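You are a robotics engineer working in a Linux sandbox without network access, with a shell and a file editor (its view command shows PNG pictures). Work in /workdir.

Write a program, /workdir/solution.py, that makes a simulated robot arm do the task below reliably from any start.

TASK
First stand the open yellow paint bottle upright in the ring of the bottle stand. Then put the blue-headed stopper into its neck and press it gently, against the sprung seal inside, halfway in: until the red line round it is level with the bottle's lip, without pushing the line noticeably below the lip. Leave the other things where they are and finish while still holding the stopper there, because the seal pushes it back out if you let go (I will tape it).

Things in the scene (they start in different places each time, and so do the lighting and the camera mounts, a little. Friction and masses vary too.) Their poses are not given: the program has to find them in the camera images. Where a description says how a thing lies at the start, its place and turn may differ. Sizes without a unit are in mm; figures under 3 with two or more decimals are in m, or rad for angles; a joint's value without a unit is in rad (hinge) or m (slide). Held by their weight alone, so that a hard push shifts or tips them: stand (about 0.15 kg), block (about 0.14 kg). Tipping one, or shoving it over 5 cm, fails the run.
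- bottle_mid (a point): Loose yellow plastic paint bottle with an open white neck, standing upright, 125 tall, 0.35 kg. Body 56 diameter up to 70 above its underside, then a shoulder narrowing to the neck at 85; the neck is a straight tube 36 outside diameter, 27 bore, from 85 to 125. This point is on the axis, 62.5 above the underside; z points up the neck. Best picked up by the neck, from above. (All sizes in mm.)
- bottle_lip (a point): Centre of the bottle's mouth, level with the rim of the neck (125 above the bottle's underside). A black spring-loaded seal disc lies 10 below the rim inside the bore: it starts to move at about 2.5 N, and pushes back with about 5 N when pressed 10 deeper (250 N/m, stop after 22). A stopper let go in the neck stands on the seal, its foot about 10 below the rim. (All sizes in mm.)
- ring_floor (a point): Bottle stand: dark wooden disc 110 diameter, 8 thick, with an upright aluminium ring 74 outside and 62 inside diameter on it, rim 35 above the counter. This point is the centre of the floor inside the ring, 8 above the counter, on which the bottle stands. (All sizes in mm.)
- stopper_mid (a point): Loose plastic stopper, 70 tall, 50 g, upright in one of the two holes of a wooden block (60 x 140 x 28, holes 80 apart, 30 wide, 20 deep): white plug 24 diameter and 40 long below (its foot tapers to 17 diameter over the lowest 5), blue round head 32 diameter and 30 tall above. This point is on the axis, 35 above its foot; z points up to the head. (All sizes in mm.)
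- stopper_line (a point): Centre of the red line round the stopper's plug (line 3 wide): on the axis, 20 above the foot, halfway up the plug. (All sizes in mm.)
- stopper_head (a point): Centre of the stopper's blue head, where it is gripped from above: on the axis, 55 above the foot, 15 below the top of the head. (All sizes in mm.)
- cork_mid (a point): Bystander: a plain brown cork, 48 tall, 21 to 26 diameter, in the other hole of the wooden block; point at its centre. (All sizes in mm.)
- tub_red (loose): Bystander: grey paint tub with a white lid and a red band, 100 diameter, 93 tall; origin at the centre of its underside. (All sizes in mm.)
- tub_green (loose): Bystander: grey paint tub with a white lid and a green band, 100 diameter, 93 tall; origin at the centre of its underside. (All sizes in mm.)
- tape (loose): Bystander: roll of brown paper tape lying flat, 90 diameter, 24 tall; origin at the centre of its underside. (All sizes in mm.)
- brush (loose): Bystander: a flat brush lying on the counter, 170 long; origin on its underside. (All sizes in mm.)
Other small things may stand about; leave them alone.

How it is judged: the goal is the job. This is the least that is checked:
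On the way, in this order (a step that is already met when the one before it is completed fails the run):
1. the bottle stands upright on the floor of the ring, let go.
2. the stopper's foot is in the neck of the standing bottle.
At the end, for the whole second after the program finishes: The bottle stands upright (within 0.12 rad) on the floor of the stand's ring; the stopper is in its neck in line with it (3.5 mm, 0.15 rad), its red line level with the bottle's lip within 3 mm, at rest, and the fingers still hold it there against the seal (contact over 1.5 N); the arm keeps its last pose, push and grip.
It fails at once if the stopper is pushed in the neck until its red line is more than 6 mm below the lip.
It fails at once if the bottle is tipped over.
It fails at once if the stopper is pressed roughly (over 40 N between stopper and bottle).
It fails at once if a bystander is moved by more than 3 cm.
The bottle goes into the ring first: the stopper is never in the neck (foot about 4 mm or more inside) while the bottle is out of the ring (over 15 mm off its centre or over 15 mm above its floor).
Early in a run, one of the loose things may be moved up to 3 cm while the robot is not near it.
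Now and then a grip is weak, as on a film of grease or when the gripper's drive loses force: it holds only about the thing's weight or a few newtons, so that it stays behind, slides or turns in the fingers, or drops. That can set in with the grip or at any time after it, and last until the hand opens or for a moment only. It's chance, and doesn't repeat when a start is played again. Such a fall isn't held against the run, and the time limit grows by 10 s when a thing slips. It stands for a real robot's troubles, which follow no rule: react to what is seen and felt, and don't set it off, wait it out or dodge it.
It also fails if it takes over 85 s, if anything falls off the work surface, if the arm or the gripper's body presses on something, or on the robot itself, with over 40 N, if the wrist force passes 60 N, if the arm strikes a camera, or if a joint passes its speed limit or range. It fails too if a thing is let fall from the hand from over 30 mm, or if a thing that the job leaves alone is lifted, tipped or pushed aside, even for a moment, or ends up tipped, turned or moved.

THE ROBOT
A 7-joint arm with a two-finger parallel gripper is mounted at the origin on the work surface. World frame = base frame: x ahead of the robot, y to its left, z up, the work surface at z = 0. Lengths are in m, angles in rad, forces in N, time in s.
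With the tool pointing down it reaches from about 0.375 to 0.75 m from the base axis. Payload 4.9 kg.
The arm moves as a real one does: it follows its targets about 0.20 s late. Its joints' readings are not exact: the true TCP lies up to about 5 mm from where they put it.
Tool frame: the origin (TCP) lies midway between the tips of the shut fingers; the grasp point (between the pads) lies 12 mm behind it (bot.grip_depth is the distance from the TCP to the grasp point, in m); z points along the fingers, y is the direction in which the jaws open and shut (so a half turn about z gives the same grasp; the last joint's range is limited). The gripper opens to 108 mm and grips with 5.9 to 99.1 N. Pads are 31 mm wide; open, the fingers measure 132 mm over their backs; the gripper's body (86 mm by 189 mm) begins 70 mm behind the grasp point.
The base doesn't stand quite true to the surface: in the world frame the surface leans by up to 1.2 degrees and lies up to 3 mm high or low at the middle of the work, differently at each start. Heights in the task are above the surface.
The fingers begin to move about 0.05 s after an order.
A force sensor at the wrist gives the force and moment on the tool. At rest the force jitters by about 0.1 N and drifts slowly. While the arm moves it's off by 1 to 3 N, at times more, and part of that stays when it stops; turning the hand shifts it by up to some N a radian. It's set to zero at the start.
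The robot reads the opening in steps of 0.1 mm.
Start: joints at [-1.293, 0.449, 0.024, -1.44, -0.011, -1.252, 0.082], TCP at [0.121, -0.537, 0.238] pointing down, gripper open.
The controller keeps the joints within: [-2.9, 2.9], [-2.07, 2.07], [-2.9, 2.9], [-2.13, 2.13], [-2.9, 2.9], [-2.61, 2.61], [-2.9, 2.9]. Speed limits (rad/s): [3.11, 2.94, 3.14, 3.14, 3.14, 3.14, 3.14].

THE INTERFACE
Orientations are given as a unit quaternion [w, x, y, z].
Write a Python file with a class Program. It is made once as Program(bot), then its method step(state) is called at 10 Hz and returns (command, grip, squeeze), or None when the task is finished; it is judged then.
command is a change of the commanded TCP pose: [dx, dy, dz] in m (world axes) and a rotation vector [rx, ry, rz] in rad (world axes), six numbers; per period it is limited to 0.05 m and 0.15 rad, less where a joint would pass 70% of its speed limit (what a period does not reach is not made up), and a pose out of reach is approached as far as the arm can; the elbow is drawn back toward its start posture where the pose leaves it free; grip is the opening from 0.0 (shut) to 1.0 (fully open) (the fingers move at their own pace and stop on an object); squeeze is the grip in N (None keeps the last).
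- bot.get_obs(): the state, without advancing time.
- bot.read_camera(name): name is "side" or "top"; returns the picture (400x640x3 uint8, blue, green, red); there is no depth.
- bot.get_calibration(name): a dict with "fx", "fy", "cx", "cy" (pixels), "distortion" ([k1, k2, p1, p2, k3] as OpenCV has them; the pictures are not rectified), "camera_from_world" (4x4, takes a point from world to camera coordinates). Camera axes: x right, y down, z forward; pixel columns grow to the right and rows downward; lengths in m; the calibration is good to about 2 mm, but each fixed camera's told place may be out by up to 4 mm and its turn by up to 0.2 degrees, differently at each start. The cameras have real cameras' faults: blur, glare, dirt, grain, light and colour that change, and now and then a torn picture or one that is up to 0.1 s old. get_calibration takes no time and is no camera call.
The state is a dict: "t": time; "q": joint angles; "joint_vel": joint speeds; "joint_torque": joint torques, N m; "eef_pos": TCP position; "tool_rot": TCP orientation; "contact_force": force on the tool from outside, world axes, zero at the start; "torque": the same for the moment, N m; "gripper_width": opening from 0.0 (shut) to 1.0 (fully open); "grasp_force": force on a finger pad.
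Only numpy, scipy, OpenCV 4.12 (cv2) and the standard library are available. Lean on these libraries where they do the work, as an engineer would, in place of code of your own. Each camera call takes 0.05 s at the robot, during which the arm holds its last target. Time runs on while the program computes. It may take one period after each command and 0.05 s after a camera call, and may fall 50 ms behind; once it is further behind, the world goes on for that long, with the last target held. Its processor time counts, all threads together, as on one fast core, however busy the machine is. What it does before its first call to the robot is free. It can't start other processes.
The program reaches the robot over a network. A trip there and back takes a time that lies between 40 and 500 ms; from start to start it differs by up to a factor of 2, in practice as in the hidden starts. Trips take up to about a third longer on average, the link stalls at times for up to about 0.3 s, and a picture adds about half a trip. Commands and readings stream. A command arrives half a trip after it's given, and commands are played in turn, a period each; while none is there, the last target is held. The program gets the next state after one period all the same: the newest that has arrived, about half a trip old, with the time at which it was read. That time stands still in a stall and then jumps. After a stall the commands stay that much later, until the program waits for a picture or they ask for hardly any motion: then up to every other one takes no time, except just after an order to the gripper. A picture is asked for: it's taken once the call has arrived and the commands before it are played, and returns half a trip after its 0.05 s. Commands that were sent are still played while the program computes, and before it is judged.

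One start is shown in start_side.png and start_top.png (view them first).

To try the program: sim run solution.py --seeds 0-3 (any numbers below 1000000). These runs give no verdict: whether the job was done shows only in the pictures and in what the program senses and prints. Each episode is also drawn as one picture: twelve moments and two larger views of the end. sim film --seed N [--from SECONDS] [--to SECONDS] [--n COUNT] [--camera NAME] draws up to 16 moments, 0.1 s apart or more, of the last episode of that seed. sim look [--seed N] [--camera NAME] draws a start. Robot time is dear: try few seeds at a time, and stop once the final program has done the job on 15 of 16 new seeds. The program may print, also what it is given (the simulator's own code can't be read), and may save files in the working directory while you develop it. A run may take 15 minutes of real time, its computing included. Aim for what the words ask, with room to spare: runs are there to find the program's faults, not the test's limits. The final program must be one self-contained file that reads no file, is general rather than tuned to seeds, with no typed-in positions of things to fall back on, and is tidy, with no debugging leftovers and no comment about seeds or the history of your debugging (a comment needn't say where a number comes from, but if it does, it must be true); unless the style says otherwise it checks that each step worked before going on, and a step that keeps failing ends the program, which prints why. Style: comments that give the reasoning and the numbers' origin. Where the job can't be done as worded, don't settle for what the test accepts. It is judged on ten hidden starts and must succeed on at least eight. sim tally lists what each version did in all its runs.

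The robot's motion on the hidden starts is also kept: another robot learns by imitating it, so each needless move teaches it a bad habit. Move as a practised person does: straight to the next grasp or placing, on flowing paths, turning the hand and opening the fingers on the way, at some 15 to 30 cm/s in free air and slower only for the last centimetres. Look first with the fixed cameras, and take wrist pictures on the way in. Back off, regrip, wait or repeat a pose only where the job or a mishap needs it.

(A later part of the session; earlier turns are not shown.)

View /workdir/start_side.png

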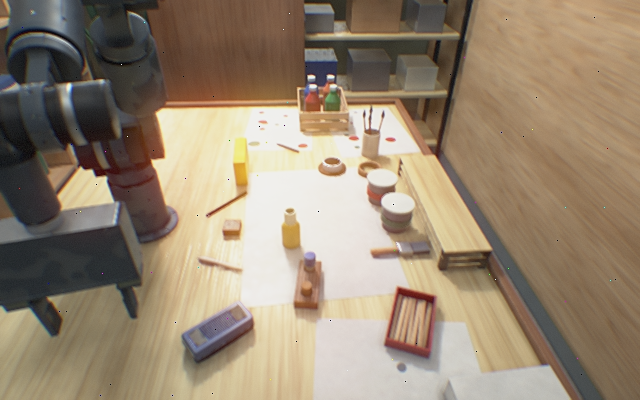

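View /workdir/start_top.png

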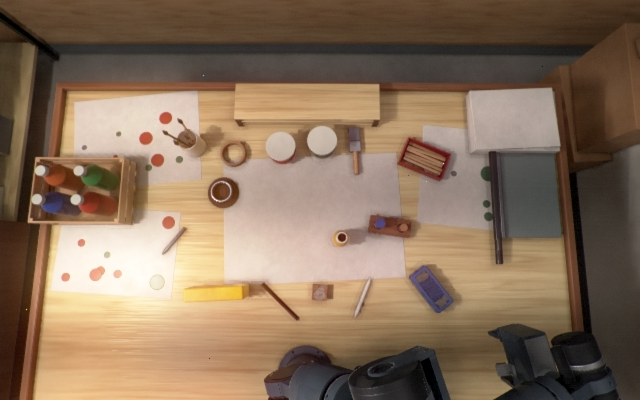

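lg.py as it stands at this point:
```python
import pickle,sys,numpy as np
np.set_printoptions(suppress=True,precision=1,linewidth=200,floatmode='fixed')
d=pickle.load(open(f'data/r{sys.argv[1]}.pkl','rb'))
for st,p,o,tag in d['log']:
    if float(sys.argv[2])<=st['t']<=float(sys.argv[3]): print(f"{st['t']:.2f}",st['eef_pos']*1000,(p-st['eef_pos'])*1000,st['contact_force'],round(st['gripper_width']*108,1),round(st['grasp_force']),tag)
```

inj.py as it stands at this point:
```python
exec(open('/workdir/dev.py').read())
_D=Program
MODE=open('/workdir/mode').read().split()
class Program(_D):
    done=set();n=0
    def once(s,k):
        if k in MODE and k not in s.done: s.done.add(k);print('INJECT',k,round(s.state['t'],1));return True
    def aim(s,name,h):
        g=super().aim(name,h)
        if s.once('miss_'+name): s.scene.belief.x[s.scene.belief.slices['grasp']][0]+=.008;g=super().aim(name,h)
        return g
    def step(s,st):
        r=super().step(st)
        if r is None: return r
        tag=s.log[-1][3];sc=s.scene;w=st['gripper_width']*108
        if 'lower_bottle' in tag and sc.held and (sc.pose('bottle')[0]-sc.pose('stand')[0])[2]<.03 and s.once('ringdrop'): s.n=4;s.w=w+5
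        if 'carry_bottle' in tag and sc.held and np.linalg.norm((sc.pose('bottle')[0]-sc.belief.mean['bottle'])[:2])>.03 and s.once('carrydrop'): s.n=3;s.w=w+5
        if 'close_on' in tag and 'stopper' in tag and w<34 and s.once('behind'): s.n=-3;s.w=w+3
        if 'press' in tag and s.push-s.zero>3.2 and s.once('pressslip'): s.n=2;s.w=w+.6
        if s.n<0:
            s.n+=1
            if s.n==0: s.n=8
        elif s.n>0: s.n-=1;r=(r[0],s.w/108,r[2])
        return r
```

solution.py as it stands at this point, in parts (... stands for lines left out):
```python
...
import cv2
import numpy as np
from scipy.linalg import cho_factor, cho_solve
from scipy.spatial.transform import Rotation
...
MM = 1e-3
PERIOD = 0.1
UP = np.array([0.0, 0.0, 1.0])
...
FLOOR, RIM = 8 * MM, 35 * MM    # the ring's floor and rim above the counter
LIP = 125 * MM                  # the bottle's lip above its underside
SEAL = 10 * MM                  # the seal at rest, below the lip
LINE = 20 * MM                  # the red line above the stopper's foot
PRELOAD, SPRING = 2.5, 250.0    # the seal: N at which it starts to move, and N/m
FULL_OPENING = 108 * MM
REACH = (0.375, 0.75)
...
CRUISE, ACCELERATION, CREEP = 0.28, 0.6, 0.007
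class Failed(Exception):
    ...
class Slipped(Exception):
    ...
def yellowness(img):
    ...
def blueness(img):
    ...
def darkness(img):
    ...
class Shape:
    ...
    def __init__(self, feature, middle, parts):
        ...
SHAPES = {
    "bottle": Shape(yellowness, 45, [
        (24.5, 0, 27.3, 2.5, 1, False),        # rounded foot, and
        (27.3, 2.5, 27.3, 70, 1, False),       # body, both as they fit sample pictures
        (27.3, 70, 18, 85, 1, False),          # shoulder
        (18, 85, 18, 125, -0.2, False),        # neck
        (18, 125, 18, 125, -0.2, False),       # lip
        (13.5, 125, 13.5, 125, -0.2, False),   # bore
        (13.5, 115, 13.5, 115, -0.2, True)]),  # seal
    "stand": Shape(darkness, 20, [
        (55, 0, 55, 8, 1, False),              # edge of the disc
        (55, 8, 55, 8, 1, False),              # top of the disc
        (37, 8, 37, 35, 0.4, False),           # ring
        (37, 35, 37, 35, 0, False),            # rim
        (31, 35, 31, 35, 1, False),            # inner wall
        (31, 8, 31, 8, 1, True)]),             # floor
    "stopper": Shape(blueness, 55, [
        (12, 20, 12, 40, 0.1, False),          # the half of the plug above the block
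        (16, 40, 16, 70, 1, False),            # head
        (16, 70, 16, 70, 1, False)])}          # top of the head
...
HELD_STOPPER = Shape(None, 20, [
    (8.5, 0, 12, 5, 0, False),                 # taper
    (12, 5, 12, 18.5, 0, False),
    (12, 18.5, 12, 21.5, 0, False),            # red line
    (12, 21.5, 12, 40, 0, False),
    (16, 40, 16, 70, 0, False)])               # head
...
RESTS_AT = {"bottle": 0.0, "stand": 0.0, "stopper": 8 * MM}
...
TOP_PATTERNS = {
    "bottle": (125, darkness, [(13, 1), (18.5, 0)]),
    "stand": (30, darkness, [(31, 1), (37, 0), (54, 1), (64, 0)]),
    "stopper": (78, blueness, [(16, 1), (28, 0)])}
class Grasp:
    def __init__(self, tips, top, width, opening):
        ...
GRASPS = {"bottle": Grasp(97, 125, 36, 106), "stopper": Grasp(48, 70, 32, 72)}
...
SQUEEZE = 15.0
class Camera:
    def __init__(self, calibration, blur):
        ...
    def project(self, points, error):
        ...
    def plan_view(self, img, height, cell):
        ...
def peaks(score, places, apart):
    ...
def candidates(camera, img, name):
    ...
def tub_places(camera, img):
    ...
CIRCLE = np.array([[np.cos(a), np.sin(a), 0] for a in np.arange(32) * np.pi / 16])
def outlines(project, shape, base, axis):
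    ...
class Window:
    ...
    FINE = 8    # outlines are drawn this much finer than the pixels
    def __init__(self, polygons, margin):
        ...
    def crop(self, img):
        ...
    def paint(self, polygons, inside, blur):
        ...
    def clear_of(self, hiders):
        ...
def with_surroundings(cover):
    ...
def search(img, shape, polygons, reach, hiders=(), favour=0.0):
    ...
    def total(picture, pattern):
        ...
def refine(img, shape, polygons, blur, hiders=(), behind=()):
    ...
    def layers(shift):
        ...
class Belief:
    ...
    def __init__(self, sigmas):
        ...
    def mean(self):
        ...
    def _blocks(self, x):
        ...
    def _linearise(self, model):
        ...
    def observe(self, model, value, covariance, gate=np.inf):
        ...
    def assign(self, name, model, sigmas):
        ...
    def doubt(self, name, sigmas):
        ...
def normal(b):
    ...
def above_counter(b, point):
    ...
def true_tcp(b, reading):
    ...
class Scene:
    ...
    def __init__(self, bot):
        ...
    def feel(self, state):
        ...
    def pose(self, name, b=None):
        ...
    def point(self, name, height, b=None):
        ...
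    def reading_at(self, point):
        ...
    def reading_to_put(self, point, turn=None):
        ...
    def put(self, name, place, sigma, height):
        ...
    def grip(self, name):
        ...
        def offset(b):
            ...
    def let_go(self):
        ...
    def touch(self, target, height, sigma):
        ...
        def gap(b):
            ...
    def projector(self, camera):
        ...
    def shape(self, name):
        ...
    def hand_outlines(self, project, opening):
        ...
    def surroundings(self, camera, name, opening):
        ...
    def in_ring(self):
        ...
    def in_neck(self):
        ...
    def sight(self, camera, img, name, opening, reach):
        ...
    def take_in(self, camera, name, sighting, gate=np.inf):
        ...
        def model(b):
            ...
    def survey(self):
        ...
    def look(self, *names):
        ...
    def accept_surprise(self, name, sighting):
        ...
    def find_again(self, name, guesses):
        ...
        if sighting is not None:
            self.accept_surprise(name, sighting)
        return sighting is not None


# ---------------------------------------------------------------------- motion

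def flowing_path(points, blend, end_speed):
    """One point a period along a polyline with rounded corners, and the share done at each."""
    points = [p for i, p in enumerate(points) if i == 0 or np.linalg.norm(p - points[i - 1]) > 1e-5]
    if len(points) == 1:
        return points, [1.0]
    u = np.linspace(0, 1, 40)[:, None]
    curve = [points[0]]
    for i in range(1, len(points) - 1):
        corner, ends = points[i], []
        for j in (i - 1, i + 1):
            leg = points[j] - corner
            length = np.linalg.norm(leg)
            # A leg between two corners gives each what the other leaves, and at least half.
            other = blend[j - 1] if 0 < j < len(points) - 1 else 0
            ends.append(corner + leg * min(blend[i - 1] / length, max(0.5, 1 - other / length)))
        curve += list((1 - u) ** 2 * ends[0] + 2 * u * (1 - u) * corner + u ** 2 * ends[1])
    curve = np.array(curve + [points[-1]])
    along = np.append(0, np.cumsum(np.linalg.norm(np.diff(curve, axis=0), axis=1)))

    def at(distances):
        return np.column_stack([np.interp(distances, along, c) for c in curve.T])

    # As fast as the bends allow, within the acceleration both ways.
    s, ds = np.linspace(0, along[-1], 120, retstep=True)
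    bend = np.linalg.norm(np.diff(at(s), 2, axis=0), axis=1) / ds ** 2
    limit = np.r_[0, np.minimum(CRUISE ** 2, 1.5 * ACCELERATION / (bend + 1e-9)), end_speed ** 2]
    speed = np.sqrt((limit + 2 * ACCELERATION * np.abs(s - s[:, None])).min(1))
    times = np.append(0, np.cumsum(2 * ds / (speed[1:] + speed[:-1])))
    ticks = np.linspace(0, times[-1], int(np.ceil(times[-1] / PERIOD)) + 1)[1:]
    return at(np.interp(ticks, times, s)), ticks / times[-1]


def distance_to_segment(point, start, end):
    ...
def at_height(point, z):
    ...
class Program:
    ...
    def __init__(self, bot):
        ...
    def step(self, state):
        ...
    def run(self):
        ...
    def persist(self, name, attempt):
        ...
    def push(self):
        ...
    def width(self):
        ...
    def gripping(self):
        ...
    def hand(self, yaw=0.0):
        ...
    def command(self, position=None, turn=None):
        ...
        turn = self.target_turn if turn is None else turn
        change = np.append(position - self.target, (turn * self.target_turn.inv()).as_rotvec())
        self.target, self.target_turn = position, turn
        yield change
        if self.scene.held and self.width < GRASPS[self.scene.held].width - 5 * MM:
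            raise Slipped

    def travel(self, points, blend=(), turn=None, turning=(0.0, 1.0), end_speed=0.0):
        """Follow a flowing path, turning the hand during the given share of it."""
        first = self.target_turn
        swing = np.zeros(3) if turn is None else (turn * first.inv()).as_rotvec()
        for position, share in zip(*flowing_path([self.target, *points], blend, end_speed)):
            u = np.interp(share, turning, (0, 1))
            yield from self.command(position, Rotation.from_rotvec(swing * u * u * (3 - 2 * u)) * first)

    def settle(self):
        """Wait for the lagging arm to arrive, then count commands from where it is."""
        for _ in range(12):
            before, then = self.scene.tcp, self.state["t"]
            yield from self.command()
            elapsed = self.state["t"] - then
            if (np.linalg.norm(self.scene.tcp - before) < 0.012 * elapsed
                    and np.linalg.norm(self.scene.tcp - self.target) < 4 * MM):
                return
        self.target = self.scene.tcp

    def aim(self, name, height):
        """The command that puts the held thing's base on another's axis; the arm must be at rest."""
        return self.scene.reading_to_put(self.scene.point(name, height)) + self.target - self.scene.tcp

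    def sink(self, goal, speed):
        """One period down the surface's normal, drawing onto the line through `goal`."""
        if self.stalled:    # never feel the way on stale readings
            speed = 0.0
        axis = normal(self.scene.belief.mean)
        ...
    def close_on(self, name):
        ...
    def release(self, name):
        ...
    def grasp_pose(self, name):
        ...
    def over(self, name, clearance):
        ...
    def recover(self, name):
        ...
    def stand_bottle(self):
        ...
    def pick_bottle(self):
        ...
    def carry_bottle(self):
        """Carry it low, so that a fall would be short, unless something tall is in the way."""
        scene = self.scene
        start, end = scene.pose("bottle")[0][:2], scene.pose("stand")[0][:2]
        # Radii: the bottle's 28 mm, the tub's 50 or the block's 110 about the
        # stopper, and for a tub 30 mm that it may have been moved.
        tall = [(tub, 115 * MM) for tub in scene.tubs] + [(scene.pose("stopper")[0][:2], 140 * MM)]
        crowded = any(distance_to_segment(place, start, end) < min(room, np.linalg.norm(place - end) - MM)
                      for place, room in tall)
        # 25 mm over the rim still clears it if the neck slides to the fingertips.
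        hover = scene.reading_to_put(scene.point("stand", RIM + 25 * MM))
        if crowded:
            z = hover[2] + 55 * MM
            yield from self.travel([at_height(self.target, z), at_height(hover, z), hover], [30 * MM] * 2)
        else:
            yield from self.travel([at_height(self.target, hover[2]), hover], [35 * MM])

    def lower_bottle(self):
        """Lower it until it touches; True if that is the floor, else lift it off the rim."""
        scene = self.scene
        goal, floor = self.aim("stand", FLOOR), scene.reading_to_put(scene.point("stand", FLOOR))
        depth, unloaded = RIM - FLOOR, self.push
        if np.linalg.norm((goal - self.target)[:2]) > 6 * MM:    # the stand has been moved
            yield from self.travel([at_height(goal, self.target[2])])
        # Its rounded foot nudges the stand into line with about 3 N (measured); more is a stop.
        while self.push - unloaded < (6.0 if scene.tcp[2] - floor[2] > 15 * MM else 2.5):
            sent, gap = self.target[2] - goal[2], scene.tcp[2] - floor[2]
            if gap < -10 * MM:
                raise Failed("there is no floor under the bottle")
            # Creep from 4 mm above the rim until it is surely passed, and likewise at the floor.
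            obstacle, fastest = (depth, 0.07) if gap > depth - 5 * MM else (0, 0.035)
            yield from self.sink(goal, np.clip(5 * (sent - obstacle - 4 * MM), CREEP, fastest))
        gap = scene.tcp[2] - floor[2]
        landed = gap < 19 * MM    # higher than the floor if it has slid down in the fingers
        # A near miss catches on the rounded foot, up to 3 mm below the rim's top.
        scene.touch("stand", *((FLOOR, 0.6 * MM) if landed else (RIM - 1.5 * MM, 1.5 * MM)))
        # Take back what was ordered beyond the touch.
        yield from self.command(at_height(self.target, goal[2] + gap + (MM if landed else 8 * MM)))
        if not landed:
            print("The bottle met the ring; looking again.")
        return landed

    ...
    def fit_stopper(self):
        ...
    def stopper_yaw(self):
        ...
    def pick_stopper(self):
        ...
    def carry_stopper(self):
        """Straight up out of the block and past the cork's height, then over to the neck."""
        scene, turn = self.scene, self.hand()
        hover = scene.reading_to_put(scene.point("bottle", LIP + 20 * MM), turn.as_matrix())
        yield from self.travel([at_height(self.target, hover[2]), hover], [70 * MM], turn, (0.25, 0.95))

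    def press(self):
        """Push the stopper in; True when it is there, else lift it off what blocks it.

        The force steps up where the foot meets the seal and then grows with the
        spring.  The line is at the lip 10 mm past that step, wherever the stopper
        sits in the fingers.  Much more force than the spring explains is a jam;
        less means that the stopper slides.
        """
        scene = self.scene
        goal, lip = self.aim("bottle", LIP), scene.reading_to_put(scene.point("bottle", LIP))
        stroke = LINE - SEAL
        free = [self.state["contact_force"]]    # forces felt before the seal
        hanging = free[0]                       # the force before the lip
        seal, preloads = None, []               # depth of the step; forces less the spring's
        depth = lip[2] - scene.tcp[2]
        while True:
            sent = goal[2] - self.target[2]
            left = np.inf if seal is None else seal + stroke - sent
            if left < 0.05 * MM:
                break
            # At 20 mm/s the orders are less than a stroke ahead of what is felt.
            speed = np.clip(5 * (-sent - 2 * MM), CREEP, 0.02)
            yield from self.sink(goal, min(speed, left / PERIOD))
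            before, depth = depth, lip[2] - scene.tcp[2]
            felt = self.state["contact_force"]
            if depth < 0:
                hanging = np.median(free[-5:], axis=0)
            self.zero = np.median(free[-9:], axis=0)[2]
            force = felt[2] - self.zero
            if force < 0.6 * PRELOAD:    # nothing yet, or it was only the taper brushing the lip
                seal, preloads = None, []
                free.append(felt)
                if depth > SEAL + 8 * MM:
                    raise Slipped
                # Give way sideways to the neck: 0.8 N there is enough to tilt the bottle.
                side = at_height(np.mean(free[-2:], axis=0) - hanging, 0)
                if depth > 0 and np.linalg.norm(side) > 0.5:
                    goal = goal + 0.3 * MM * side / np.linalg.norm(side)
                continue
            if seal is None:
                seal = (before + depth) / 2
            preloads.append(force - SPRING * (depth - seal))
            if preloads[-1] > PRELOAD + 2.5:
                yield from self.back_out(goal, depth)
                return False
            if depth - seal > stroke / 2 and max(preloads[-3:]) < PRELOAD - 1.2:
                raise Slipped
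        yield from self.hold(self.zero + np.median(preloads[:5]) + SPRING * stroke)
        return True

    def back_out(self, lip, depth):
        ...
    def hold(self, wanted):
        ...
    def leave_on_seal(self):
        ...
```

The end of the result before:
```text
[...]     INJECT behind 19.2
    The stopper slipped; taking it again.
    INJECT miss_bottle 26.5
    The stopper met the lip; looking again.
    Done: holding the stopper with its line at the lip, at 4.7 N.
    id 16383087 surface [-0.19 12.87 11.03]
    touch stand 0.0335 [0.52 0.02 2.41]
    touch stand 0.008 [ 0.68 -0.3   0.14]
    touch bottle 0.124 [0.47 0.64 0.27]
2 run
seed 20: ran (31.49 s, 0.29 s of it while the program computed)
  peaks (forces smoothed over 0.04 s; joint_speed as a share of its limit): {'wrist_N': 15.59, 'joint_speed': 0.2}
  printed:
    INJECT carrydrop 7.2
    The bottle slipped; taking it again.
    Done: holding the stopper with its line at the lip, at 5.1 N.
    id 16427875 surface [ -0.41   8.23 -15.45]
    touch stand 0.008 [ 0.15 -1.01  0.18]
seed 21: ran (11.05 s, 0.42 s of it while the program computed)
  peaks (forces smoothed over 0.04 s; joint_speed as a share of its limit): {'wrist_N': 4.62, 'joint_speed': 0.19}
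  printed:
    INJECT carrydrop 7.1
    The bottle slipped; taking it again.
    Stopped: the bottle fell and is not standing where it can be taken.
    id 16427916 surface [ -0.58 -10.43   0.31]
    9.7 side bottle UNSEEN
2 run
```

```bash
cd /workdir; ls -t pics/film_*_21.png | head -1; cp $(ls -t pics/film_*_21.png | head -1) pics/z2.png; python3 lg.py 16339014 21 26 | cut -c1-110; python3 lg.py 16339001 21.8 30 | awk 'NR%2==0'| cut -c1-110
```

View /workdir/pics/z2.png

```text
pics/film_41_21.png
21.01 [415.6 196.6 172.8] [-0.5 -0.8 -2.9] [-0.1 -0.5 -0.3] 31.7 15 press/sink
21.11 [415.4 196.3 172.1] [-0.6 -0.8 -2.9] [-0.2  0.0 -0.5] 31.7 15 press/sink
21.21 [415.2 196.1 171.4] [-0.7 -0.6 -2.9] [-0.3 -0.1 -0.3] 31.7 15 press/sink
21.31 [415.1 195.8 170.8] [-0.7 -0.4 -2.9] [-0.5 -0.5  2.2] 31.7 15 press/sink
21.41 [415.0 195.7 170.2] [-0.6 -0.3 -3.1] [-0.5 -0.3  2.3] 31.7 15 press/sink
21.51 [414.8 195.6 169.5] [-0.4 -0.3 -3.1] [-0.2  0.1  2.2] 31.7 15 press/sink
21.61 [414.7 195.6 168.8] [-0.3 -0.3 -3.0] [0.3 0.9 2.5] 31.7 15 press/sink
21.71 [414.7 195.5 168.0] [-0.3 -0.2 -3.0] [0.3 1.0 2.8] 31.7 15 press/sink
21.81 [414.6 195.5 167.3] [-0.2 -0.2 -3.0] [0.5 1.3 2.8] 31.7 15 press/sink
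21.91 [414.6 195.5 166.6] [-0.2 -0.1 -3.0] [0.3 1.5 3.1] 31.7 15 press/sink
22.01 [414.5 195.4 165.9] [-0.2 -0.1 -3.0] [0.1 1.4 3.2] 31.7 15 press/sink
22.11 [414.1 195.0 165.0] [ 0.0  0.2 -2.8] [-0.0  0.2  0.4] 32.2 0 press/sink
22.21 [414.0 194.9 164.1] [ 0.1  0.3 -2.6] [-0.0  0.3  0.4] 32.3 0 press/sink
22.31 [414.2 195.0 163.6] [-0.1  0.2 -2.8] [ 0.0 -0.2  2.0] 31.7 15 press/sink
22.41 [414.2 195.0 163.0] [-0.1  0.2 -2.9] [-0.2 -0.5  1.8] 31.7 15 press/sink
22.51 [414.1 195.0 162.4] [-0.1  0.2 -2.9] [-0.0 -0.8  1.9] 31.7 15 press/sink
22.61 [414.1 195.0 161.7] [-0.1  0.2 -3.0] [ 0.0 -0.5  1.9] 31.7 15 press/sink
22.71 [414.1 195.0 161.0] [-0.1  0.1 -2.9] [ 0.2 -0.5  2.5] 31.7 15 press/sink
22.80 [414.1 195.1 160.3] [-0.0  0.1 -3.0] [ 0.3 -0.3  2.5] 31.7 15 press/sink
22.91 [414.1 195.1 159.6] [-0.0  0.1 -2.9] [ 0.4 -0.6  2.5] 31.7 15 press/sink
23.01 [414.1 195.1 158.9] [-0.0  0.1 -2.9] [ 0.2 -0.6  3.1] 31.7 15 press/sink
23.11 [414.1 195.1 158.2] [-0.0  0.1 -2.9] [ 0.2 -0.8  3.2] 31.7 15 press/sink
23.21 [414.1 195.1 157.5] [-0.0  0.1 -2.9] [ 0.4 -0.5  3.7] 31.7 15 press/sink
23.31 [414.1 195.1 156.8] [-0.0  0.1 -2.9] [ 0.6 -0.9  3.8] 31.7 15 press/sink
23.41 [414.1 195.1 156.1] [-0.0  0.1 -2.7] [ 1.0 -1.2  4.0] 31.7 15 press/sink
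23.50 [414.1 195.1 155.4] [-0.0  0.1 -2.1] [ 1.0 -1.1  4.0] 31.7 15 press/hold/settle
23.61 [414.0 195.1 154.7] [-0.0  0.1 -1.3] [ 0.9 -0.9  4.1] 31.7 15 press/hold
23.71 [414.0 195.1 154.1] [ 0.0  0.1 -0.8] [ 1.1 -1.1  4.4] 31.7 15 press/hold
23.80 [414.0 195.1 153.9] [ 0.0  0.1 -0.6] [ 0.8 -0.9  4.5] 31.7 15 press/hold
23.91 [414.0 195.1 153.8] [ 0.0  0.1 -0.5] [ 1.1 -0.8  4.5] 31.7 15 press/hold
24.01 [414.0 195.1 153.8] [ 0.0  0.1 -0.4] [ 1.1 -0.8  4.5] 31.7 15 
21.98 [ 566.5 -139.5  166.3] [-0.1  0.3 -3.5] [-0.1 -0.1  2.5] 32.3 15 press/sink
22.18 [ 566.5 -139.5  164.9] [-0.1  0.3 -3.5] [-0.5  0.1  3.2] 32.3 15 press/sink
22.37 [ 566.3 -139.6  163.4] [ 0.1  0.4 -3.4] [-0.6 -0.7  0.4] 32.9 1 press/sink
22.57 [ 566.4 -139.6  162.0] [ 0.1  0.4 -3.4] [-0.4 -0.9  2.8] 32.2 15 press/sink
22.78 [ 566.3 -139.3  160.3] [ 0.2  0.1 -3.1] [-0.2 -0.6  0.5] 32.2 2 press/sink
22.98 [ 566.5 -139.3  159.0] [ 0.0  0.2 -0.8] [-0.2 -0.7  0.3] 32.2 2 leave_on_seal/travel
23.18 [ 566.5 -139.3  157.8] [0.0 0.2 2.3] [-0.2 -1.0  0.4] 32.2 2 leave_on_seal/settle
23.38 [ 566.0 -139.2  157.6] [0.5 0.0 2.4] [-0.4 -0.7 -0.1] 32.2 2 leave_on_seal/release
23.58 [ 566.4 -139.1  159.6] [ 0.0 -0.2  1.9] [ 0.0 -0.1  0.1] 42.4 0 travel
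23.78 [ 566.4 -139.2  160.3] [-0.3 -0.7  6.3] [ 0.1 -0.4  0.2] 67.9 0 travel
23.98 [ 566.3 -139.4  161.9] [-0.2 -0.5  4.7] [-0.3 -0.1  0.2] 72.0 0 close_on
24.18 [ 566.3 -140.0  166.5] [-0.2  0.0  0.2] [ 0.1 -0.3  0.3] 61.8 0 close_on
24.37 [ 566.2 -140.0  167.0] [-0.1  0.1 -0.4] [-0.1 -0.1  0.4] 38.0 0 close_on
24.58 [ 566.2 -140.1  167.0] [-0.0  0.1  1.6] [ 0.0 -0.1  0.3] 31.9 15 travel
24.77 [ 566.1 -140.2  167.1] [0.0 0.2 3.5] [ 0.1 -0.0  0.2] 31.9 15 settle
24.97 [ 566.0 -140.2  168.5] [0.3 0.5 0.7] [ 0.1 -0.3 -0.2] 31.9 15 press/sink
25.18 [ 566.3 -140.3  170.8] [ 0.1  0.6 -3.0] [ 0.0  0.0 -0.0] 31.9 15 press/sink
25.38 [ 566.5 -140.0  170.7] [-0.2  0.3 -4.3] [-0.4 -0.4 -0.1] 31.9 15 press/sink
25.57 [ 566.5 -140.0  169.1] [-0.2  0.4 -4.1] [ 0.0 -0.4  0.1] 31.9 15 press/sink
25.77 [ 566.4 -140.0  167.2] [-0.0  0.3 -3.6] [-0.4 -0.5 -0.2] 31.9 15 press/sink
25.98 [ 566.5 -140.0  166.0] [-0.1  0.4 -3.8] [-0.5 -0.9  2.6] 31.9 15 press/sink
26.18 [ 566.4 -139.9  164.4] [-0.1  0.3 -3.6] [-0.3 -0.7  2.9] 31.9 15 press/sink
26.38 [ 566.4 -139.9  162.9] [-0.1  0.3 -2.8] [ 0.0 -1.0  3.4] 31.9 15 press/hold/settle
26.58 [ 566.4 -139.8  161.5] [-0.1  0.3 -1.3] [-0.0 -0.8  3.8] 31.9 15 press/hold
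26.76 [ 566.4 -139.8  160.8] [-0.0  0.2 -0.6] [-0.1 -1.0  4.1] 31.9 15 press/hold
26.97 [ 566.4 -139.8  160.8] [-0.1  0.2 -2.0] [ 0.1 -1.0  4.2] 31.9 15 press/hold/sink
27.18 [ 566.4 -139.8  160.5] [-0.0  0.3 -2.4] [ 0.1 -1.1  4.4] 31.9 15 press/hold/settle
27.38 [ 566.4 -139.8  159.4] [-0.0  0.2 -1.3] [ 0.0 -1.0  4.7] 31.9 15 press/hold
27.57 [ 566.4 -139.8  158.7] [-0.0  0.2 -0.6] [ 0.1 -0.9  4.9] 31.9 15 press/hold
```

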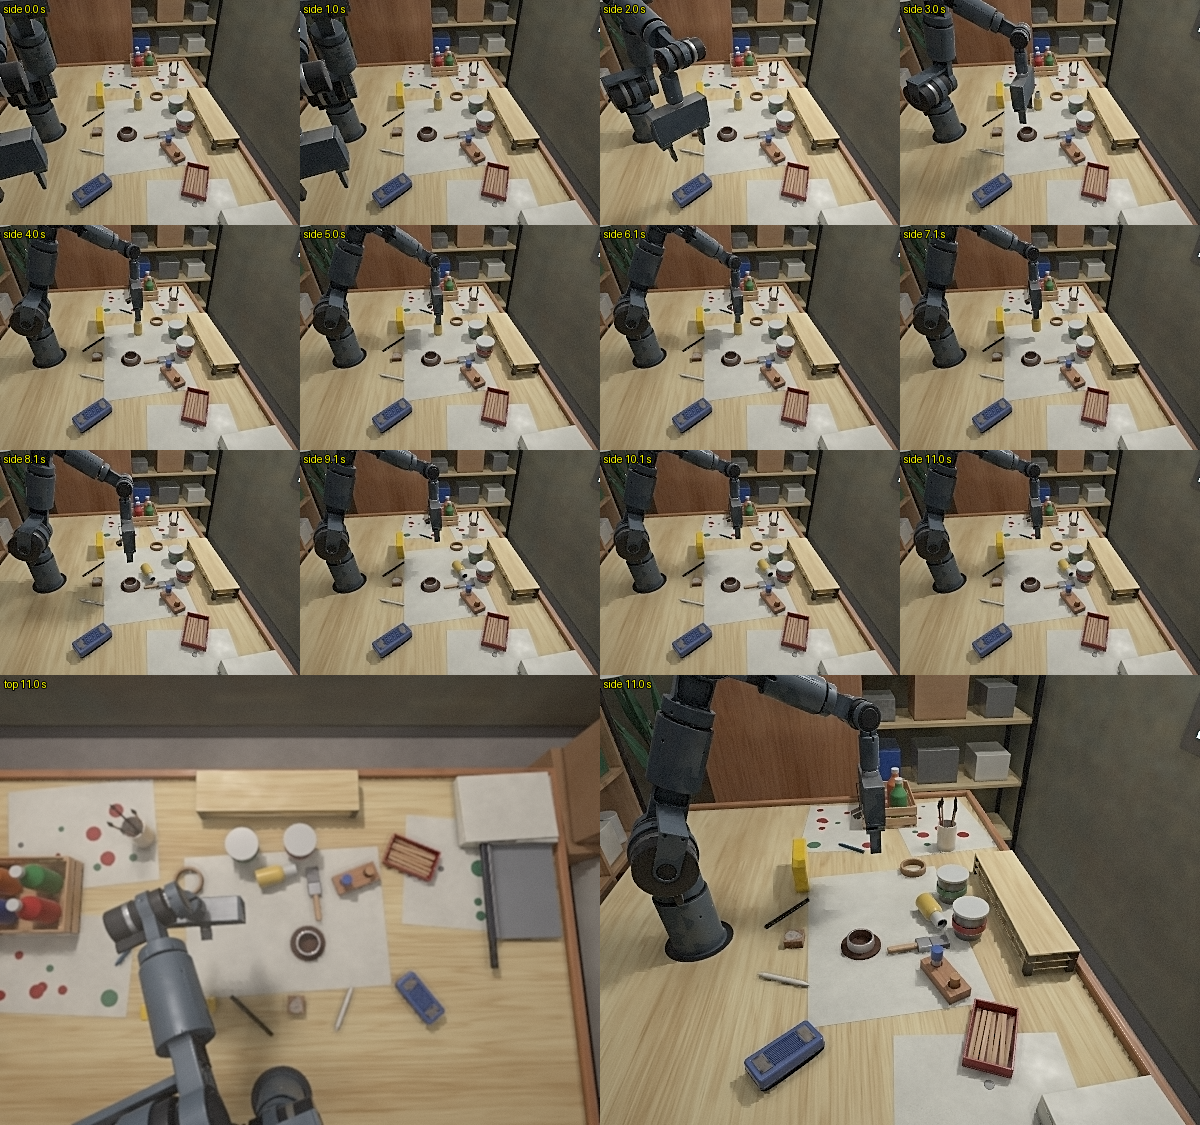

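```bash
cd /workdir; python3 - <<'E'
import pickle,glob,numpy as np
np.set_printoptions(suppress=True,precision=1,linewidth=220,floatmode='fixed')
for f in sorted(glob.glob('data/r*.pkl')):
    L=[l for l in pickle.load(open(f,'rb'))['log'] if 'press' in l[3]]
    if not L or len(L)>70: continue
    F=np.array([l[0]['contact_force'] for l in L]);T=np.array([l[1] for l in L])*1000
    k=np.argmax(F[:,2]-F[0,2]>2.2);h=np.median(F[max(k-22,0):k-15],0)
    print(f[6:-4],'shift',(T[-1]-T[6])[:2],'end',(F[-3:].mean(0)-h))
    if np.abs((T[-1]-T[6])[:2]).max()>.7:
        for c in range(3):print('    ',(F[k-18:k+8,c]-h[c]))
E
```

```text
16092286 shift [-0.1  1.6] end [ 0.2 -1.5  4.8]
     [ 0.0 -0.1 -0.3 -0.0  0.2  0.2 -0.1 -0.2  0.3 -0.2  0.1  0.1  0.1 -0.1  0.2  0.2  0.1 -0.3 -0.2 -0.0 -0.2  0.2  0.1  0.2  0.0  0.2]
     [-0.1  0.1  0.0 -0.1  0.0  0.3  0.3  0.2  0.1  0.1  0.2  0.3  0.5  0.7  0.4  0.6  0.9  0.8  0.6 -0.3 -0.6 -0.8 -1.0 -0.9 -1.0 -1.2]
     [0.0 0.2 0.3 0.0 0.2 0.3 0.2 0.1 0.1 0.3 0.1 0.2 0.7 0.1 0.2 0.1 0.2 1.4 2.8 2.9 2.9 2.8 3.1 3.6 3.6 3.8]
16092296 shift [-0.0 -0.2] end [ 0.1 -0.2  4.9]
16093180 shift [-0.2  0.2] end [0.0 0.1 4.8]
16093249 shift [-0.2  0.3] end [-0.3 -0.3  4.5]
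16123466 shift [-0.6 -2.6] end [0.3 2.1 5.0]
     [ 0.4  0.1  0.2  0.0 -0.1  0.1 -0.2  0.0 -0.1 -0.1 -0.2 -0.2 -0.0 -0.2 -0.2 -0.4  0.1  0.0  0.1  0.0  0.1 -0.0  0.3  0.3  0.4 -0.0]
     [-0.0 -0.0  0.0  0.3  0.1 -0.1 -0.1 -0.1 -0.3 -0.8 -1.1 -0.6 -0.8 -1.1 -1.4 -0.9 -0.7 -0.2  0.2  0.7  1.4  1.8  1.6  1.3  1.8  1.7]
     [ 0.3 -0.1  0.0 -0.2 -0.3 -0.3 -0.3 -0.1 -0.1  0.7  0.9  0.2  0.2 -0.0  0.4  0.4  0.1  0.4  2.5  2.9  2.6  2.9  3.2  3.1  3.2  3.7]
16125826 shift [ 0.9 -2.0] end [-0.5  1.9  4.8]
     [-0.1  0.0  0.4  0.5  0.5  0.3  0.3  0.3  0.5  0.3  0.3  0.4  0.5  0.3  0.4  0.4  0.4  0.2 -0.1 -0.1 -0.0 -0.2 -0.4 -0.4 -0.6 -0.6]
     [-0.3 -0.2  0.0 -0.1 -0.2 -0.2 -0.7 -0.1 -0.2 -0.8 -0.9 -0.6 -0.6 -0.5 -0.8 -0.8 -0.8 -0.8 -0.6 -0.3 -0.1  0.9  1.1  1.4  1.5  1.2]
     [ 0.2 -0.0 -0.1 -0.0 -0.1 -0.2 -0.1 -0.1 -0.1  0.6  0.2  0.1  0.4  0.3  0.2  0.2  0.2  1.2  2.4  2.8  2.8  3.1  3.3  3.7  3.7  3.6]
16127101 shift [ 0.0 -2.3] end [0.5 2.2 5.3]
     [-0.0  0.0 -0.2  0.2 -0.1 -0.2  0.0 -0.1 -0.1 -0.1 -0.0  0.1 -0.3  0.0 -0.1  0.2 -0.1  0.1  0.1 -0.0  0.1  0.3  0.4  0.4  0.3  0.1]
     [ 0.2  0.1 -0.1  0.1 -0.2  0.0 -0.0  0.0 -0.1 -0.1 -0.6 -0.5 -0.5 -0.6 -0.5 -0.5 -0.5 -0.5 -0.5 -0.5  0.6  1.1  1.5  1.5  1.6  1.7]
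     [-0.0 -0.0  0.1  0.3  0.1  0.4  0.2  0.0  0.0  0.0  0.4  0.5  0.3  0.5  0.3  0.6  0.4  0.5  2.6  2.8  3.0  3.4  3.7  3.8  4.0  4.0]
16127136 shift [0.2 0.4] end [0.7 0.8 5.1]
16339001 shift [0.2 0.2] end [ 0.3 -0.8  5.1]
16339014 shift [-2.1 -2.4] end [ 0.7 -1.2  5.0]
     [ 0.0  0.3  0.2  0.2  0.2  0.5  0.3  0.2 -0.1 -0.2  0.0  0.1 -0.1 -0.3 -0.3 -0.3 -0.5 -0.5 -0.7 -0.7 -0.5  0.0  0.1  0.3  0.1 -0.1]
     [ 0.0  0.1 -0.3 -0.0  0.0  0.5 -0.0  0.1 -0.4 -0.4 -0.5 -0.5 -0.7 -0.5 -0.8 -0.7 -0.2 -0.3 -0.8 -0.5 -0.1  0.6  0.7  1.1  1.3  1.2]
     [ 0.1 -0.0  0.0  0.0  0.3 -0.0  0.2  0.3  1.0  1.0  0.8  0.1  0.3  0.3  0.4  0.3  0.1  0.3  2.7  2.8  2.7  3.1  3.4  3.4  3.7  3.7]
16383087 shift [ 7.3 -0.6] end [ 0.4 -1.0  4.6]
     []
     []
     []
16427875 shift [ 0.2 -0.1] end [-0.2 -0.9  4.9]
```

```bash
cd /workdir; python3 - <<'E'
exec(open('ed.py').read())
between("                # Give way sideways","                continue\n            if seal is None",'''                # Touching the bore means being off by its 1.5 mm of play or more: give way,
                # but not once the foot is about to stick on the seal.
                side = at_height(np.mean(free[-2:], axis=0) - hanging, 0)
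                if give_way_from < depth < SEAL - 2 * MM and np.linalg.norm(side) > 0.5:
                    goal = goal + 1.3 * MM * side / np.linalg.norm(side)
                    give_way_from = depth + 4 * MM    # by then the arm has followed
''')
rep("        depth = lip[2] - scene.tcp[2]\n        while True:","        depth, give_way_from = lip[2] - scene.tcp[2], 0.0\n        while True:")
rep('''goal, lip = self.aim("bottle", LIP), scene.reading_to_put(scene.point("bottle", LIP))''','''goal = lip = self.aim("bottle", LIP)''')
rep("sent = goal[2] - self.target[2]\n","sent = lip[2] - self.target[2] - 0.5 * MM    # measured: the arm stops this much short\n")
rep("self.back_out(goal, depth)","self.back_out(lip, depth)")
rep('''goal, floor = self.aim("stand", FLOOR), scene.reading_to_put(scene.point("stand", FLOOR))''','''goal = self.aim("stand", FLOOR)''')
s=s.replace("floor[2]","goal[2]")
rep("goal[2] + gap + (MM","scene.tcp[2] + (MM")
between("    def settle(","    def sink(",'''    def settle(self):
        """Wait for the lagging arm to arrive."""
        for _ in range(12):
            before = self.scene.tcp
            yield from self.command()
            if np.abs([self.scene.tcp - before, self.scene.tcp - self.target]).max() < 1.3 * MM:
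                if not self.stalled:
                    return
        self.target = self.scene.tcp    # a limit has cut some orders short: count from here

    def aim(self, name, height, turn=None):
        """Where the TCP puts the held thing's base on another's axis, `height` up it."""
        return self.scene.reading_to_put(self.scene.point(name, height), turn)

''')
rep('''scene.reading_to_put(scene.point("stand", RIM + 25 * MM))''','''self.aim("stand", RIM + 25 * MM)''')
rep('''        scene, turn = self.scene, self.hand()
        hover = scene.reading_to_put(scene.point("bottle", LIP + 20 * MM), turn.as_matrix())''','''        turn = self.hand()
        hover = self.aim("bottle", LIP + 20 * MM, turn.as_matrix())''')
rep("def flowing_path(points, blend, end_speed):","def flowing_path(points, blend, cruise):")
rep("np.minimum(CRUISE ** 2, 1.5 * ACCELERATION / (bend + 1e-9)), end_speed ** 2]","np.minimum(cruise ** 2, 1.5 * ACCELERATION / (bend + 1e-9)), 0]")
rep("end_speed=0.0):","cruise=CRUISE):")
rep("blend, end_speed)):","blend, cruise)):")
between("        if crowded:","    def lower_bottle",'''        if crowded:
            z = hover[2] + 55 * MM
            points, blend = [at_height(self.target, z), at_height(hover, z), hover], [40 * MM] * 2
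        else:
            points, blend = [at_height(self.target, hover[2]), hover], [35 * MM]
        # Not at full speed: dropped at that, the bottle has been seen to topple.
        yield from self.travel(points, blend, cruise=0.18)

''')
save()
E
sed -i 's/def aim(s,name,h):/def aim(s,name,h,t=None):/; s/super().aim(name,h)/super().aim(name,h,t)/g' inj.py
sim run inj.py --seeds 21 | grep -v drawn; cp $(ls -t pics/film_*_21.png | head -1) pics/z2.png; sed -n '/^# ----* task/,$p' solution.py; awk 'length>110' solution.py
```

```text
seed 21: ran (15.57 s, 0.48 s of it while the program computed)
  peaks (forces smoothed over 0.04 s; joint_speed as a share of its limit): {'wrist_N': 4.62, 'joint_speed': 0.17}
  printed:
    The bottle slipped; taking it again.
    INJECT carrydrop 11.8
    The bottle slipped; taking it again.
    Stopped: the bottle fell and is not standing where it can be taken.
    id 16537437 surface [ -0.61 -10.33   0.68]
    14.2 side bottle UNSEEN
1 run
# ------------------------------------------------------------------------ task

class Program:
    """The job is a generator that yields one command a period."""

    def __init__(self, bot):
        self.scene = Scene(bot)
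        self.job = self.run()
        self.state, self.stalled = None, False
        self.target = self.target_turn = None    # the commanded pose
        self.opening = FULL_OPENING
        self.heading = None
        self.zero = 0.0    # the upward force with the stopper hanging free

    def step(self, state):
        self.stalled = self.state is not None and state["t"] <= self.state["t"]
        self.state = state
        self.scene.feel(state)
        try:
            command = next(self.job, None)
        except Failed as reason:
            print(f"Stopped: {reason}.")
            return None
        if command is None:
            return None
        return command, self.opening / FULL_OPENING, SQUEEZE

    def run(self):
        self.target = self.scene.tcp
        self.target_turn = Rotation.from_matrix(self.scene.turn)
        for _ in range(4):
            trouble = self.scene.survey()
            if not trouble:
                break
        else:
            raise Failed(trouble)
        # The jaws shut along the side camera's line of sight: they centre a thing
        # in the direction that this camera cannot judge, and it sees the other.
        sight = self.scene.pose("stand")[0] - self.scene.cameras["side"].place
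        self.heading = np.arctan2(-sight[0], sight[1])
        yield from self.persist("bottle", self.stand_bottle)
        # The stopper is approached without a stop, so see now whether it has been moved.
        if not self.scene.look("stopper"):
            raise Failed("the stopper is no longer to be seen")
        yield from self.persist("stopper", self.fit_stopper)
        print(f"Done: holding the stopper with its line at the lip, at {self.push - self.zero:.1f} N.")

    def persist(self, name, attempt):
        for _ in range(4):
            try:
                return (yield from attempt())
            except Slipped:
                print(f"The {name} slipped; taking it again.")
                yield from self.recover(name)
        raise Failed(f"the {name} keeps slipping")

    # Sensing and moving.

    @property
    def push(self):
        """Upward force on the tool."""
        return self.state["contact_force"][2]

    @property
    def width(self):
        return self.state["gripper_width"] * FULL_OPENING

    @property
    def gripping(self):
        return self.state["grasp_force"] > SQUEEZE / 2

    def hand(self, yaw=0.0):
        """Pointing squarely at the surface, turned by `yaw` from the working heading."""
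        lean = Rotation.from_rotvec(np.cross(UP, normal(self.scene.belief.mean)))
        # Of the two half turns, this one keeps the last joint in the middle of its range.
        return lean * Rotation.from_euler("xz", [np.pi, self.heading + yaw])

    def command(self, position=None, turn=None):
        """One period's order; the held thing is checked after each."""
        position = self.target if position is None else position
        turn = self.target_turn if turn is None else turn
        change = np.append(position - self.target, (turn * self.target_turn.inv()).as_rotvec())
        self.target, self.target_turn = position, turn
        yield change
        if self.scene.held and self.width < GRASPS[self.scene.held].width - 5 * MM:
            raise Slipped

    def travel(self, points, blend=(), turn=None, turning=(0.0, 1.0), cruise=CRUISE):
        """Follow a flowing path, turning the hand during the given share of it."""
        first = self.target_turn
        swing = np.zeros(3) if turn is None else (turn * first.inv()).as_rotvec()
        for position, share in zip(*flowing_path([self.target, *points], blend, cruise)):
            u = np.interp(share, turning, (0, 1))
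            yield from self.command(position, Rotation.from_rotvec(swing * u * u * (3 - 2 * u)) * first)

    def settle(self):
        """Wait for the lagging arm to arrive."""
        for _ in range(12):
            before = self.scene.tcp
            yield from self.command()
            if np.abs([self.scene.tcp - before, self.scene.tcp - self.target]).max() < 1.3 * MM:
                if not self.stalled:
                    return
        self.target = self.scene.tcp    # a limit has cut some orders short: count from here

    def aim(self, name, height, turn=None):
        """Where the TCP puts the held thing's base on another's axis, `height` up it."""
        return self.scene.reading_to_put(self.scene.point(name, height), turn)

    def sink(self, goal, speed):
        """One period down the surface's normal, drawing onto the line through `goal`."""
        if self.stalled:    # never feel the way on stale readings
            speed = 0.0
        axis = normal(self.scene.belief.mean)
        height = (self.target - goal) @ axis
        aside = self.target - goal - height * axis
        yield from self.command(goal + 0.3 * aside + (height - speed * PERIOD) * axis)

    def close_on(self, name):
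        """Shut the fingers as the arm arrives, timed to touch when it has stopped."""
        grasp = GRASPS[name]
        for _ in range(8):
            if np.linalg.norm(self.scene.tcp - self.target) < 0.35 * (grasp.opening - grasp.width):
                break
            yield from self.command()
        for _ in range(3):
            self.opening = 0.0
            for _ in range(15):
                yield from self.command()
                if self.gripping or self.width < grasp.width - 5 * MM:
                    break
            yield from self.command()
            if abs(self.width - grasp.width) > 5 * MM:
                raise Slipped
            if self.gripping:
                return self.scene.grip(name)
            print(f"The grip on the {name} is weak; closing again.")
            yield from self.release(name)
        raise Failed("the fingers do not grip")

    def release(self, name):
        self.scene.let_go()
        self.opening = GRASPS["stopper"].opening    # clears the bottle's neck as well
        for _ in range(15):
            if self.width > GRASPS[name].width + 8 * MM:
                return
            yield from self.command()
        raise Failed("the fingers do not open")

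    def grasp_pose(self, name):
        return self.scene.reading_at(self.scene.point(name, GRASPS[name].tips))

    def over(self, name, clearance):
        return self.scene.reading_at(self.scene.point(name, GRASPS[name].top + clearance))

    def recover(self, name):
        """After a slip: open, get out of the camera's way, and find the thing again."""
        scene = self.scene
        if name == "stopper" and scene.in_neck():
            return (yield from self.leave_on_seal())
        below = scene.pose(name)[0]
        scene.held = None
        stood = scene.pose(name)[0]
        self.opening = GRASPS[name].opening
        # It is somewhere along the way it was carried; the hand must be behind it to see it.
        eye = scene.cameras["side"].place
        far = max(stood, below, key=lambda p: np.linalg.norm((p - eye)[:2]))
        z = max(self.target[2], self.over(name, 55 * MM)[2])
        yield from self.travel([at_height(self.target, z), at_height(far, z)], [20 * MM])
        yield from self.settle()
        holder, seat = ("stand", FLOOR) if name == "bottle" else ("bottle", LIP - SEAL)
        inside = scene.point(holder, seat)
        guesses = [(stood, above_counter(scene.belief.mean, stood), 3), (below, 0.0, 30)]
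        if np.linalg.norm((below - inside)[:2]) < 30 * MM:
            guesses.insert(0, (inside, above_counter(scene.belief.mean, inside), 2))
        if not scene.find_again(name, guesses):
            raise Failed(f"the {name} fell and is not standing where it can be taken")

    # The bottle.

    def stand_bottle(self):
        scene = self.scene
        if scene.in_ring():    # it slid out of the fingers into the ring
            return
        yield from self.pick_bottle()
        yield from self.carry_bottle()
        for _ in range(5):
            yield from self.settle()
            if "bottle" not in scene.look("bottle", "stand"):
                raise Slipped
            if (yield from self.lower_bottle()):
                break
        else:
            raise Failed("the bottle does not go into the ring")
        yield from self.release("bottle")

    def pick_bottle(self):
        scene = self.scene
        self.opening = GRASPS["bottle"].opening
        # It may be moved until the hand is near, so the last look is taken with the
        # fingertips at the height of its lip.
        above, close = self.over("bottle", 35 * MM), self.over("bottle", 2 * MM)
        # A straight line from the start may cut inside the arm's reach: bow it outward.
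        middle = (self.target + above) / 2
        radius = np.hypot(*middle[:2])
        wanted = min(np.hypot(*above[:2]), REACH[0] + 0.07)
        bow = 2.2 * max(wanted - radius, 0) * at_height(middle, 0) / radius
        yield from self.travel([middle + bow, above, close], [1.0, 50 * MM], self.hand(), (0, 0.85))
        if not scene.look("bottle"):
            raise Failed("the bottle is no longer to be seen")
        goal = self.grasp_pose("bottle")
        yield from self.travel([at_height(goal, self.target[2]), goal], [12 * MM])
        yield from self.close_on("bottle")
        # With the bottle still on the counter, this ties the arm's frame to the camera's.
        if scene.look("bottle", "stand").get("bottle") != "as expected":
            raise Slipped

    def carry_bottle(self):
        """Carry it low, so that a fall would be short, unless something tall is in the way."""
        scene = self.scene
        start, end = scene.pose("bottle")[0][:2], scene.pose("stand")[0][:2]
        # Radii: the bottle's 28 mm, the tub's 50 or the block's 110 about the
        # stopper, and for a tub 30 mm that it may have been moved.
        tall = [(tub, 115 * MM) for tub in scene.tubs] + [(scene.pose("stopper")[0][:2], 140 * MM)]
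        crowded = any(distance_to_segment(place, start, end) < min(room, np.linalg.norm(place - end) - MM)
                      for place, room in tall)
        # 25 mm over the rim still clears it if the neck slides to the fingertips.
        hover = self.aim("stand", RIM + 25 * MM)
        if crowded:
            z = hover[2] + 55 * MM
            points, blend = [at_height(self.target, z), at_height(hover, z), hover], [40 * MM] * 2
        else:
            points, blend = [at_height(self.target, hover[2]), hover], [35 * MM]
        # Not at full speed: dropped at that, the bottle has been seen to topple.
        yield from self.travel(points, blend, cruise=0.18)

    def lower_bottle(self):
        """Lower it until it touches; True if that is the floor, else lift it off the rim."""
        scene = self.scene
        goal = self.aim("stand", FLOOR)
        depth, unloaded = RIM - FLOOR, self.push
        if np.linalg.norm((goal - self.target)[:2]) > 6 * MM:    # the stand has been moved
            yield from self.travel([at_height(goal, self.target[2])])
        # Its rounded foot nudges the stand into line with about 3 N (measured); more is a stop.
        while self.push - unloaded < (6.0 if scene.tcp[2] - goal[2] > 15 * MM else 2.5):
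            sent, gap = self.target[2] - goal[2], scene.tcp[2] - goal[2]
            if gap < -10 * MM:
                raise Failed("there is no floor under the bottle")
            # Creep from 4 mm above the rim until it is surely passed, and likewise at the floor.
            obstacle, fastest = (depth, 0.07) if gap > depth - 5 * MM else (0, 0.035)
            yield from self.sink(goal, np.clip(5 * (sent - obstacle - 4 * MM), CREEP, fastest))
        gap = scene.tcp[2] - goal[2]
        landed = gap < 19 * MM    # higher than the floor if it has slid down in the fingers
        # A near miss catches on the rounded foot, up to 3 mm below the rim's top.
        scene.touch("stand", *((FLOOR, 0.6 * MM) if landed else (RIM - 1.5 * MM, 1.5 * MM)))
        # Take back what was ordered beyond the touch.
        yield from self.command(at_height(self.target, scene.tcp[2] + (MM if landed else 8 * MM)))
        if not landed:
            print("The bottle met the ring; looking again.")
        return landed

    # The stopper.

    def fit_stopper(self):
        scene = self.scene
        if scene.in_neck():    # after a slip: take it where it stands, and ease it off the seal
            yield from self.travel([self.grasp_pose("stopper")], turn=self.hand())
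            yield from self.close_on("stopper")
            yield from self.travel([self.target + 4 * MM * UP])
        else:
            yield from self.pick_stopper()
            yield from self.carry_stopper()
        for _ in range(5):
            yield from self.settle()
            if not scene.in_neck():
                seen = scene.look("bottle", "stopper")
                if seen.get("bottle") == "moved":
                    scene.look("stand")
                if "bottle" not in seen or not scene.in_ring():
                    raise Failed("the bottle is not standing in the ring")
            if (yield from self.press()):
                return
        raise Failed("the stopper does not go into the neck")

    def stopper_yaw(self):
        """The least turn that keeps the gripper's body, low at this grasp, off the bottle's neck."""
        neck = self.scene.pose("bottle")[0] - self.scene.pose("stopper")[0]
        for yaw in sorted(np.linspace(-1.5, 1.5, 31), key=abs):
            outside = np.abs(self.hand(yaw).inv().apply(neck)[:2]) - np.array([43, 95]) * MM
            if np.linalg.norm(np.maximum(outside, 0)) > 33 * MM:    # the neck's 18 mm and 15 to spare
                return yaw
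        return 0.0

    def pick_stopper(self):
        scene = self.scene
        self.opening = GRASPS["stopper"].opening
        goal = self.grasp_pose("stopper")
        clear = max(self.target[2], scene.reading_at(scene.point("bottle", LIP + 30 * MM))[2])
        yield from self.travel([at_height(self.target, clear), at_height(goal, clear - 15 * MM), goal],
                               [25 * MM, 50 * MM], self.hand(self.stopper_yaw()), (0.2, 0.8))
        yield from self.close_on("stopper")

    def carry_stopper(self):
        """Straight up out of the block and past the cork's height, then over to the neck."""
        turn = self.hand()
        hover = self.aim("bottle", LIP + 20 * MM, turn.as_matrix())
        yield from self.travel([at_height(self.target, hover[2]), hover], [70 * MM], turn, (0.25, 0.95))

    def press(self):
        """Push the stopper in; True when it is there, else lift it off what blocks it.

        The force steps up where the foot meets the seal and then grows with the
        spring.  The line is at the lip 10 mm past that step, wherever the stopper
        sits in the fingers.  Much more force than the spring explains is a jam;
        less means that the stopper slides.
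        """
        scene = self.scene
        goal = lip = self.aim("bottle", LIP)
        stroke = LINE - SEAL
        free = [self.state["contact_force"]]    # forces felt before the seal
        hanging = free[0]                       # the force before the lip
        seal, preloads = None, []               # depth of the step; forces less the spring's
        depth, give_way_from = lip[2] - scene.tcp[2], 0.0
        while True:
            sent = lip[2] - self.target[2] - 0.5 * MM    # measured: the arm stops this much short
            left = np.inf if seal is None else seal + stroke - sent
            if left < 0.05 * MM:
                break
            # At 20 mm/s the orders are less than a stroke ahead of what is felt.
            speed = np.clip(5 * (-sent - 2 * MM), CREEP, 0.02)
            yield from self.sink(goal, min(speed, left / PERIOD))
            before, depth = depth, lip[2] - scene.tcp[2]
            felt = self.state["contact_force"]
            if depth < 0:
                hanging = np.median(free[-5:], axis=0)
            self.zero = np.median(free[-9:], axis=0)[2]
            force = felt[2] - self.zero
            if force < 0.6 * PRELOAD:    # nothing yet, or it was only the taper brushing the lip
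                seal, preloads = None, []
                free.append(felt)
                if depth > SEAL + 8 * MM:
                    raise Slipped
                # Touching the bore means being off by its 1.5 mm of play or more: give way,
                # but not once the foot is about to stick on the seal.
                side = at_height(np.mean(free[-2:], axis=0) - hanging, 0)
                if give_way_from < depth < SEAL - 2 * MM and np.linalg.norm(side) > 0.5:
                    goal = goal + 1.3 * MM * side / np.linalg.norm(side)
                    give_way_from = depth + 4 * MM    # by then the arm has followed
                continue
            if seal is None:
                seal = (before + depth) / 2
            preloads.append(force - SPRING * (depth - seal))
            if preloads[-1] > PRELOAD + 2.5:
                yield from self.back_out(lip, depth)
                return False
            if depth - seal > stroke / 2 and max(preloads[-3:]) < PRELOAD - 1.2:
                raise Slipped
        yield from self.hold(self.zero + np.median(preloads[:5]) + SPRING * stroke)
        return True

    def back_out(self, lip, depth):
        print("The stopper met the lip; looking again.")
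        if depth < 5 * MM:
            self.scene.touch("bottle", LIP - MM, 1.5 * MM)
        yield from self.command(self.target + 5 * MM * UP)    # at once, to take the load off
        yield from self.travel([at_height(self.target, lip[2] + 15 * MM)])

    def hold(self, wanted):
        """Check at rest that the seal pushes as it should; make up once for a small slip."""
        for retry in (False, True):
            yield from self.settle()
            forces = []
            for _ in range(4):
                yield from self.command()
                forces.append(self.push)
            short = (wanted - np.mean(forces[1:])) / SPRING
            if short < 2.2 * MM:    # measured: this scatters by 1 mm without any slip
                return
            if retry or short > 6 * MM:
                raise Slipped
            for _ in range(round((short - 0.7 * MM) / (CREEP * PERIOD))):
                yield from self.sink(self.target, CREEP)

    def leave_on_seal(self):
        """Let the spring out first, so that it cannot flick the stopper, then open."""
        scene = self.scene
        pressed = np.clip((self.push - self.zero - PRELOAD) / SPRING, 0, LINE - SEAL)
        yield from self.travel([at_height(self.target, scene.tcp[2] + pressed + MM)])
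        yield from self.settle()
        yield from self.release("stopper")
        scene.belief.assign("stopper", lambda b: scene.point("bottle", LIP - SEAL, b), [0.7 * MM] * 3)
```

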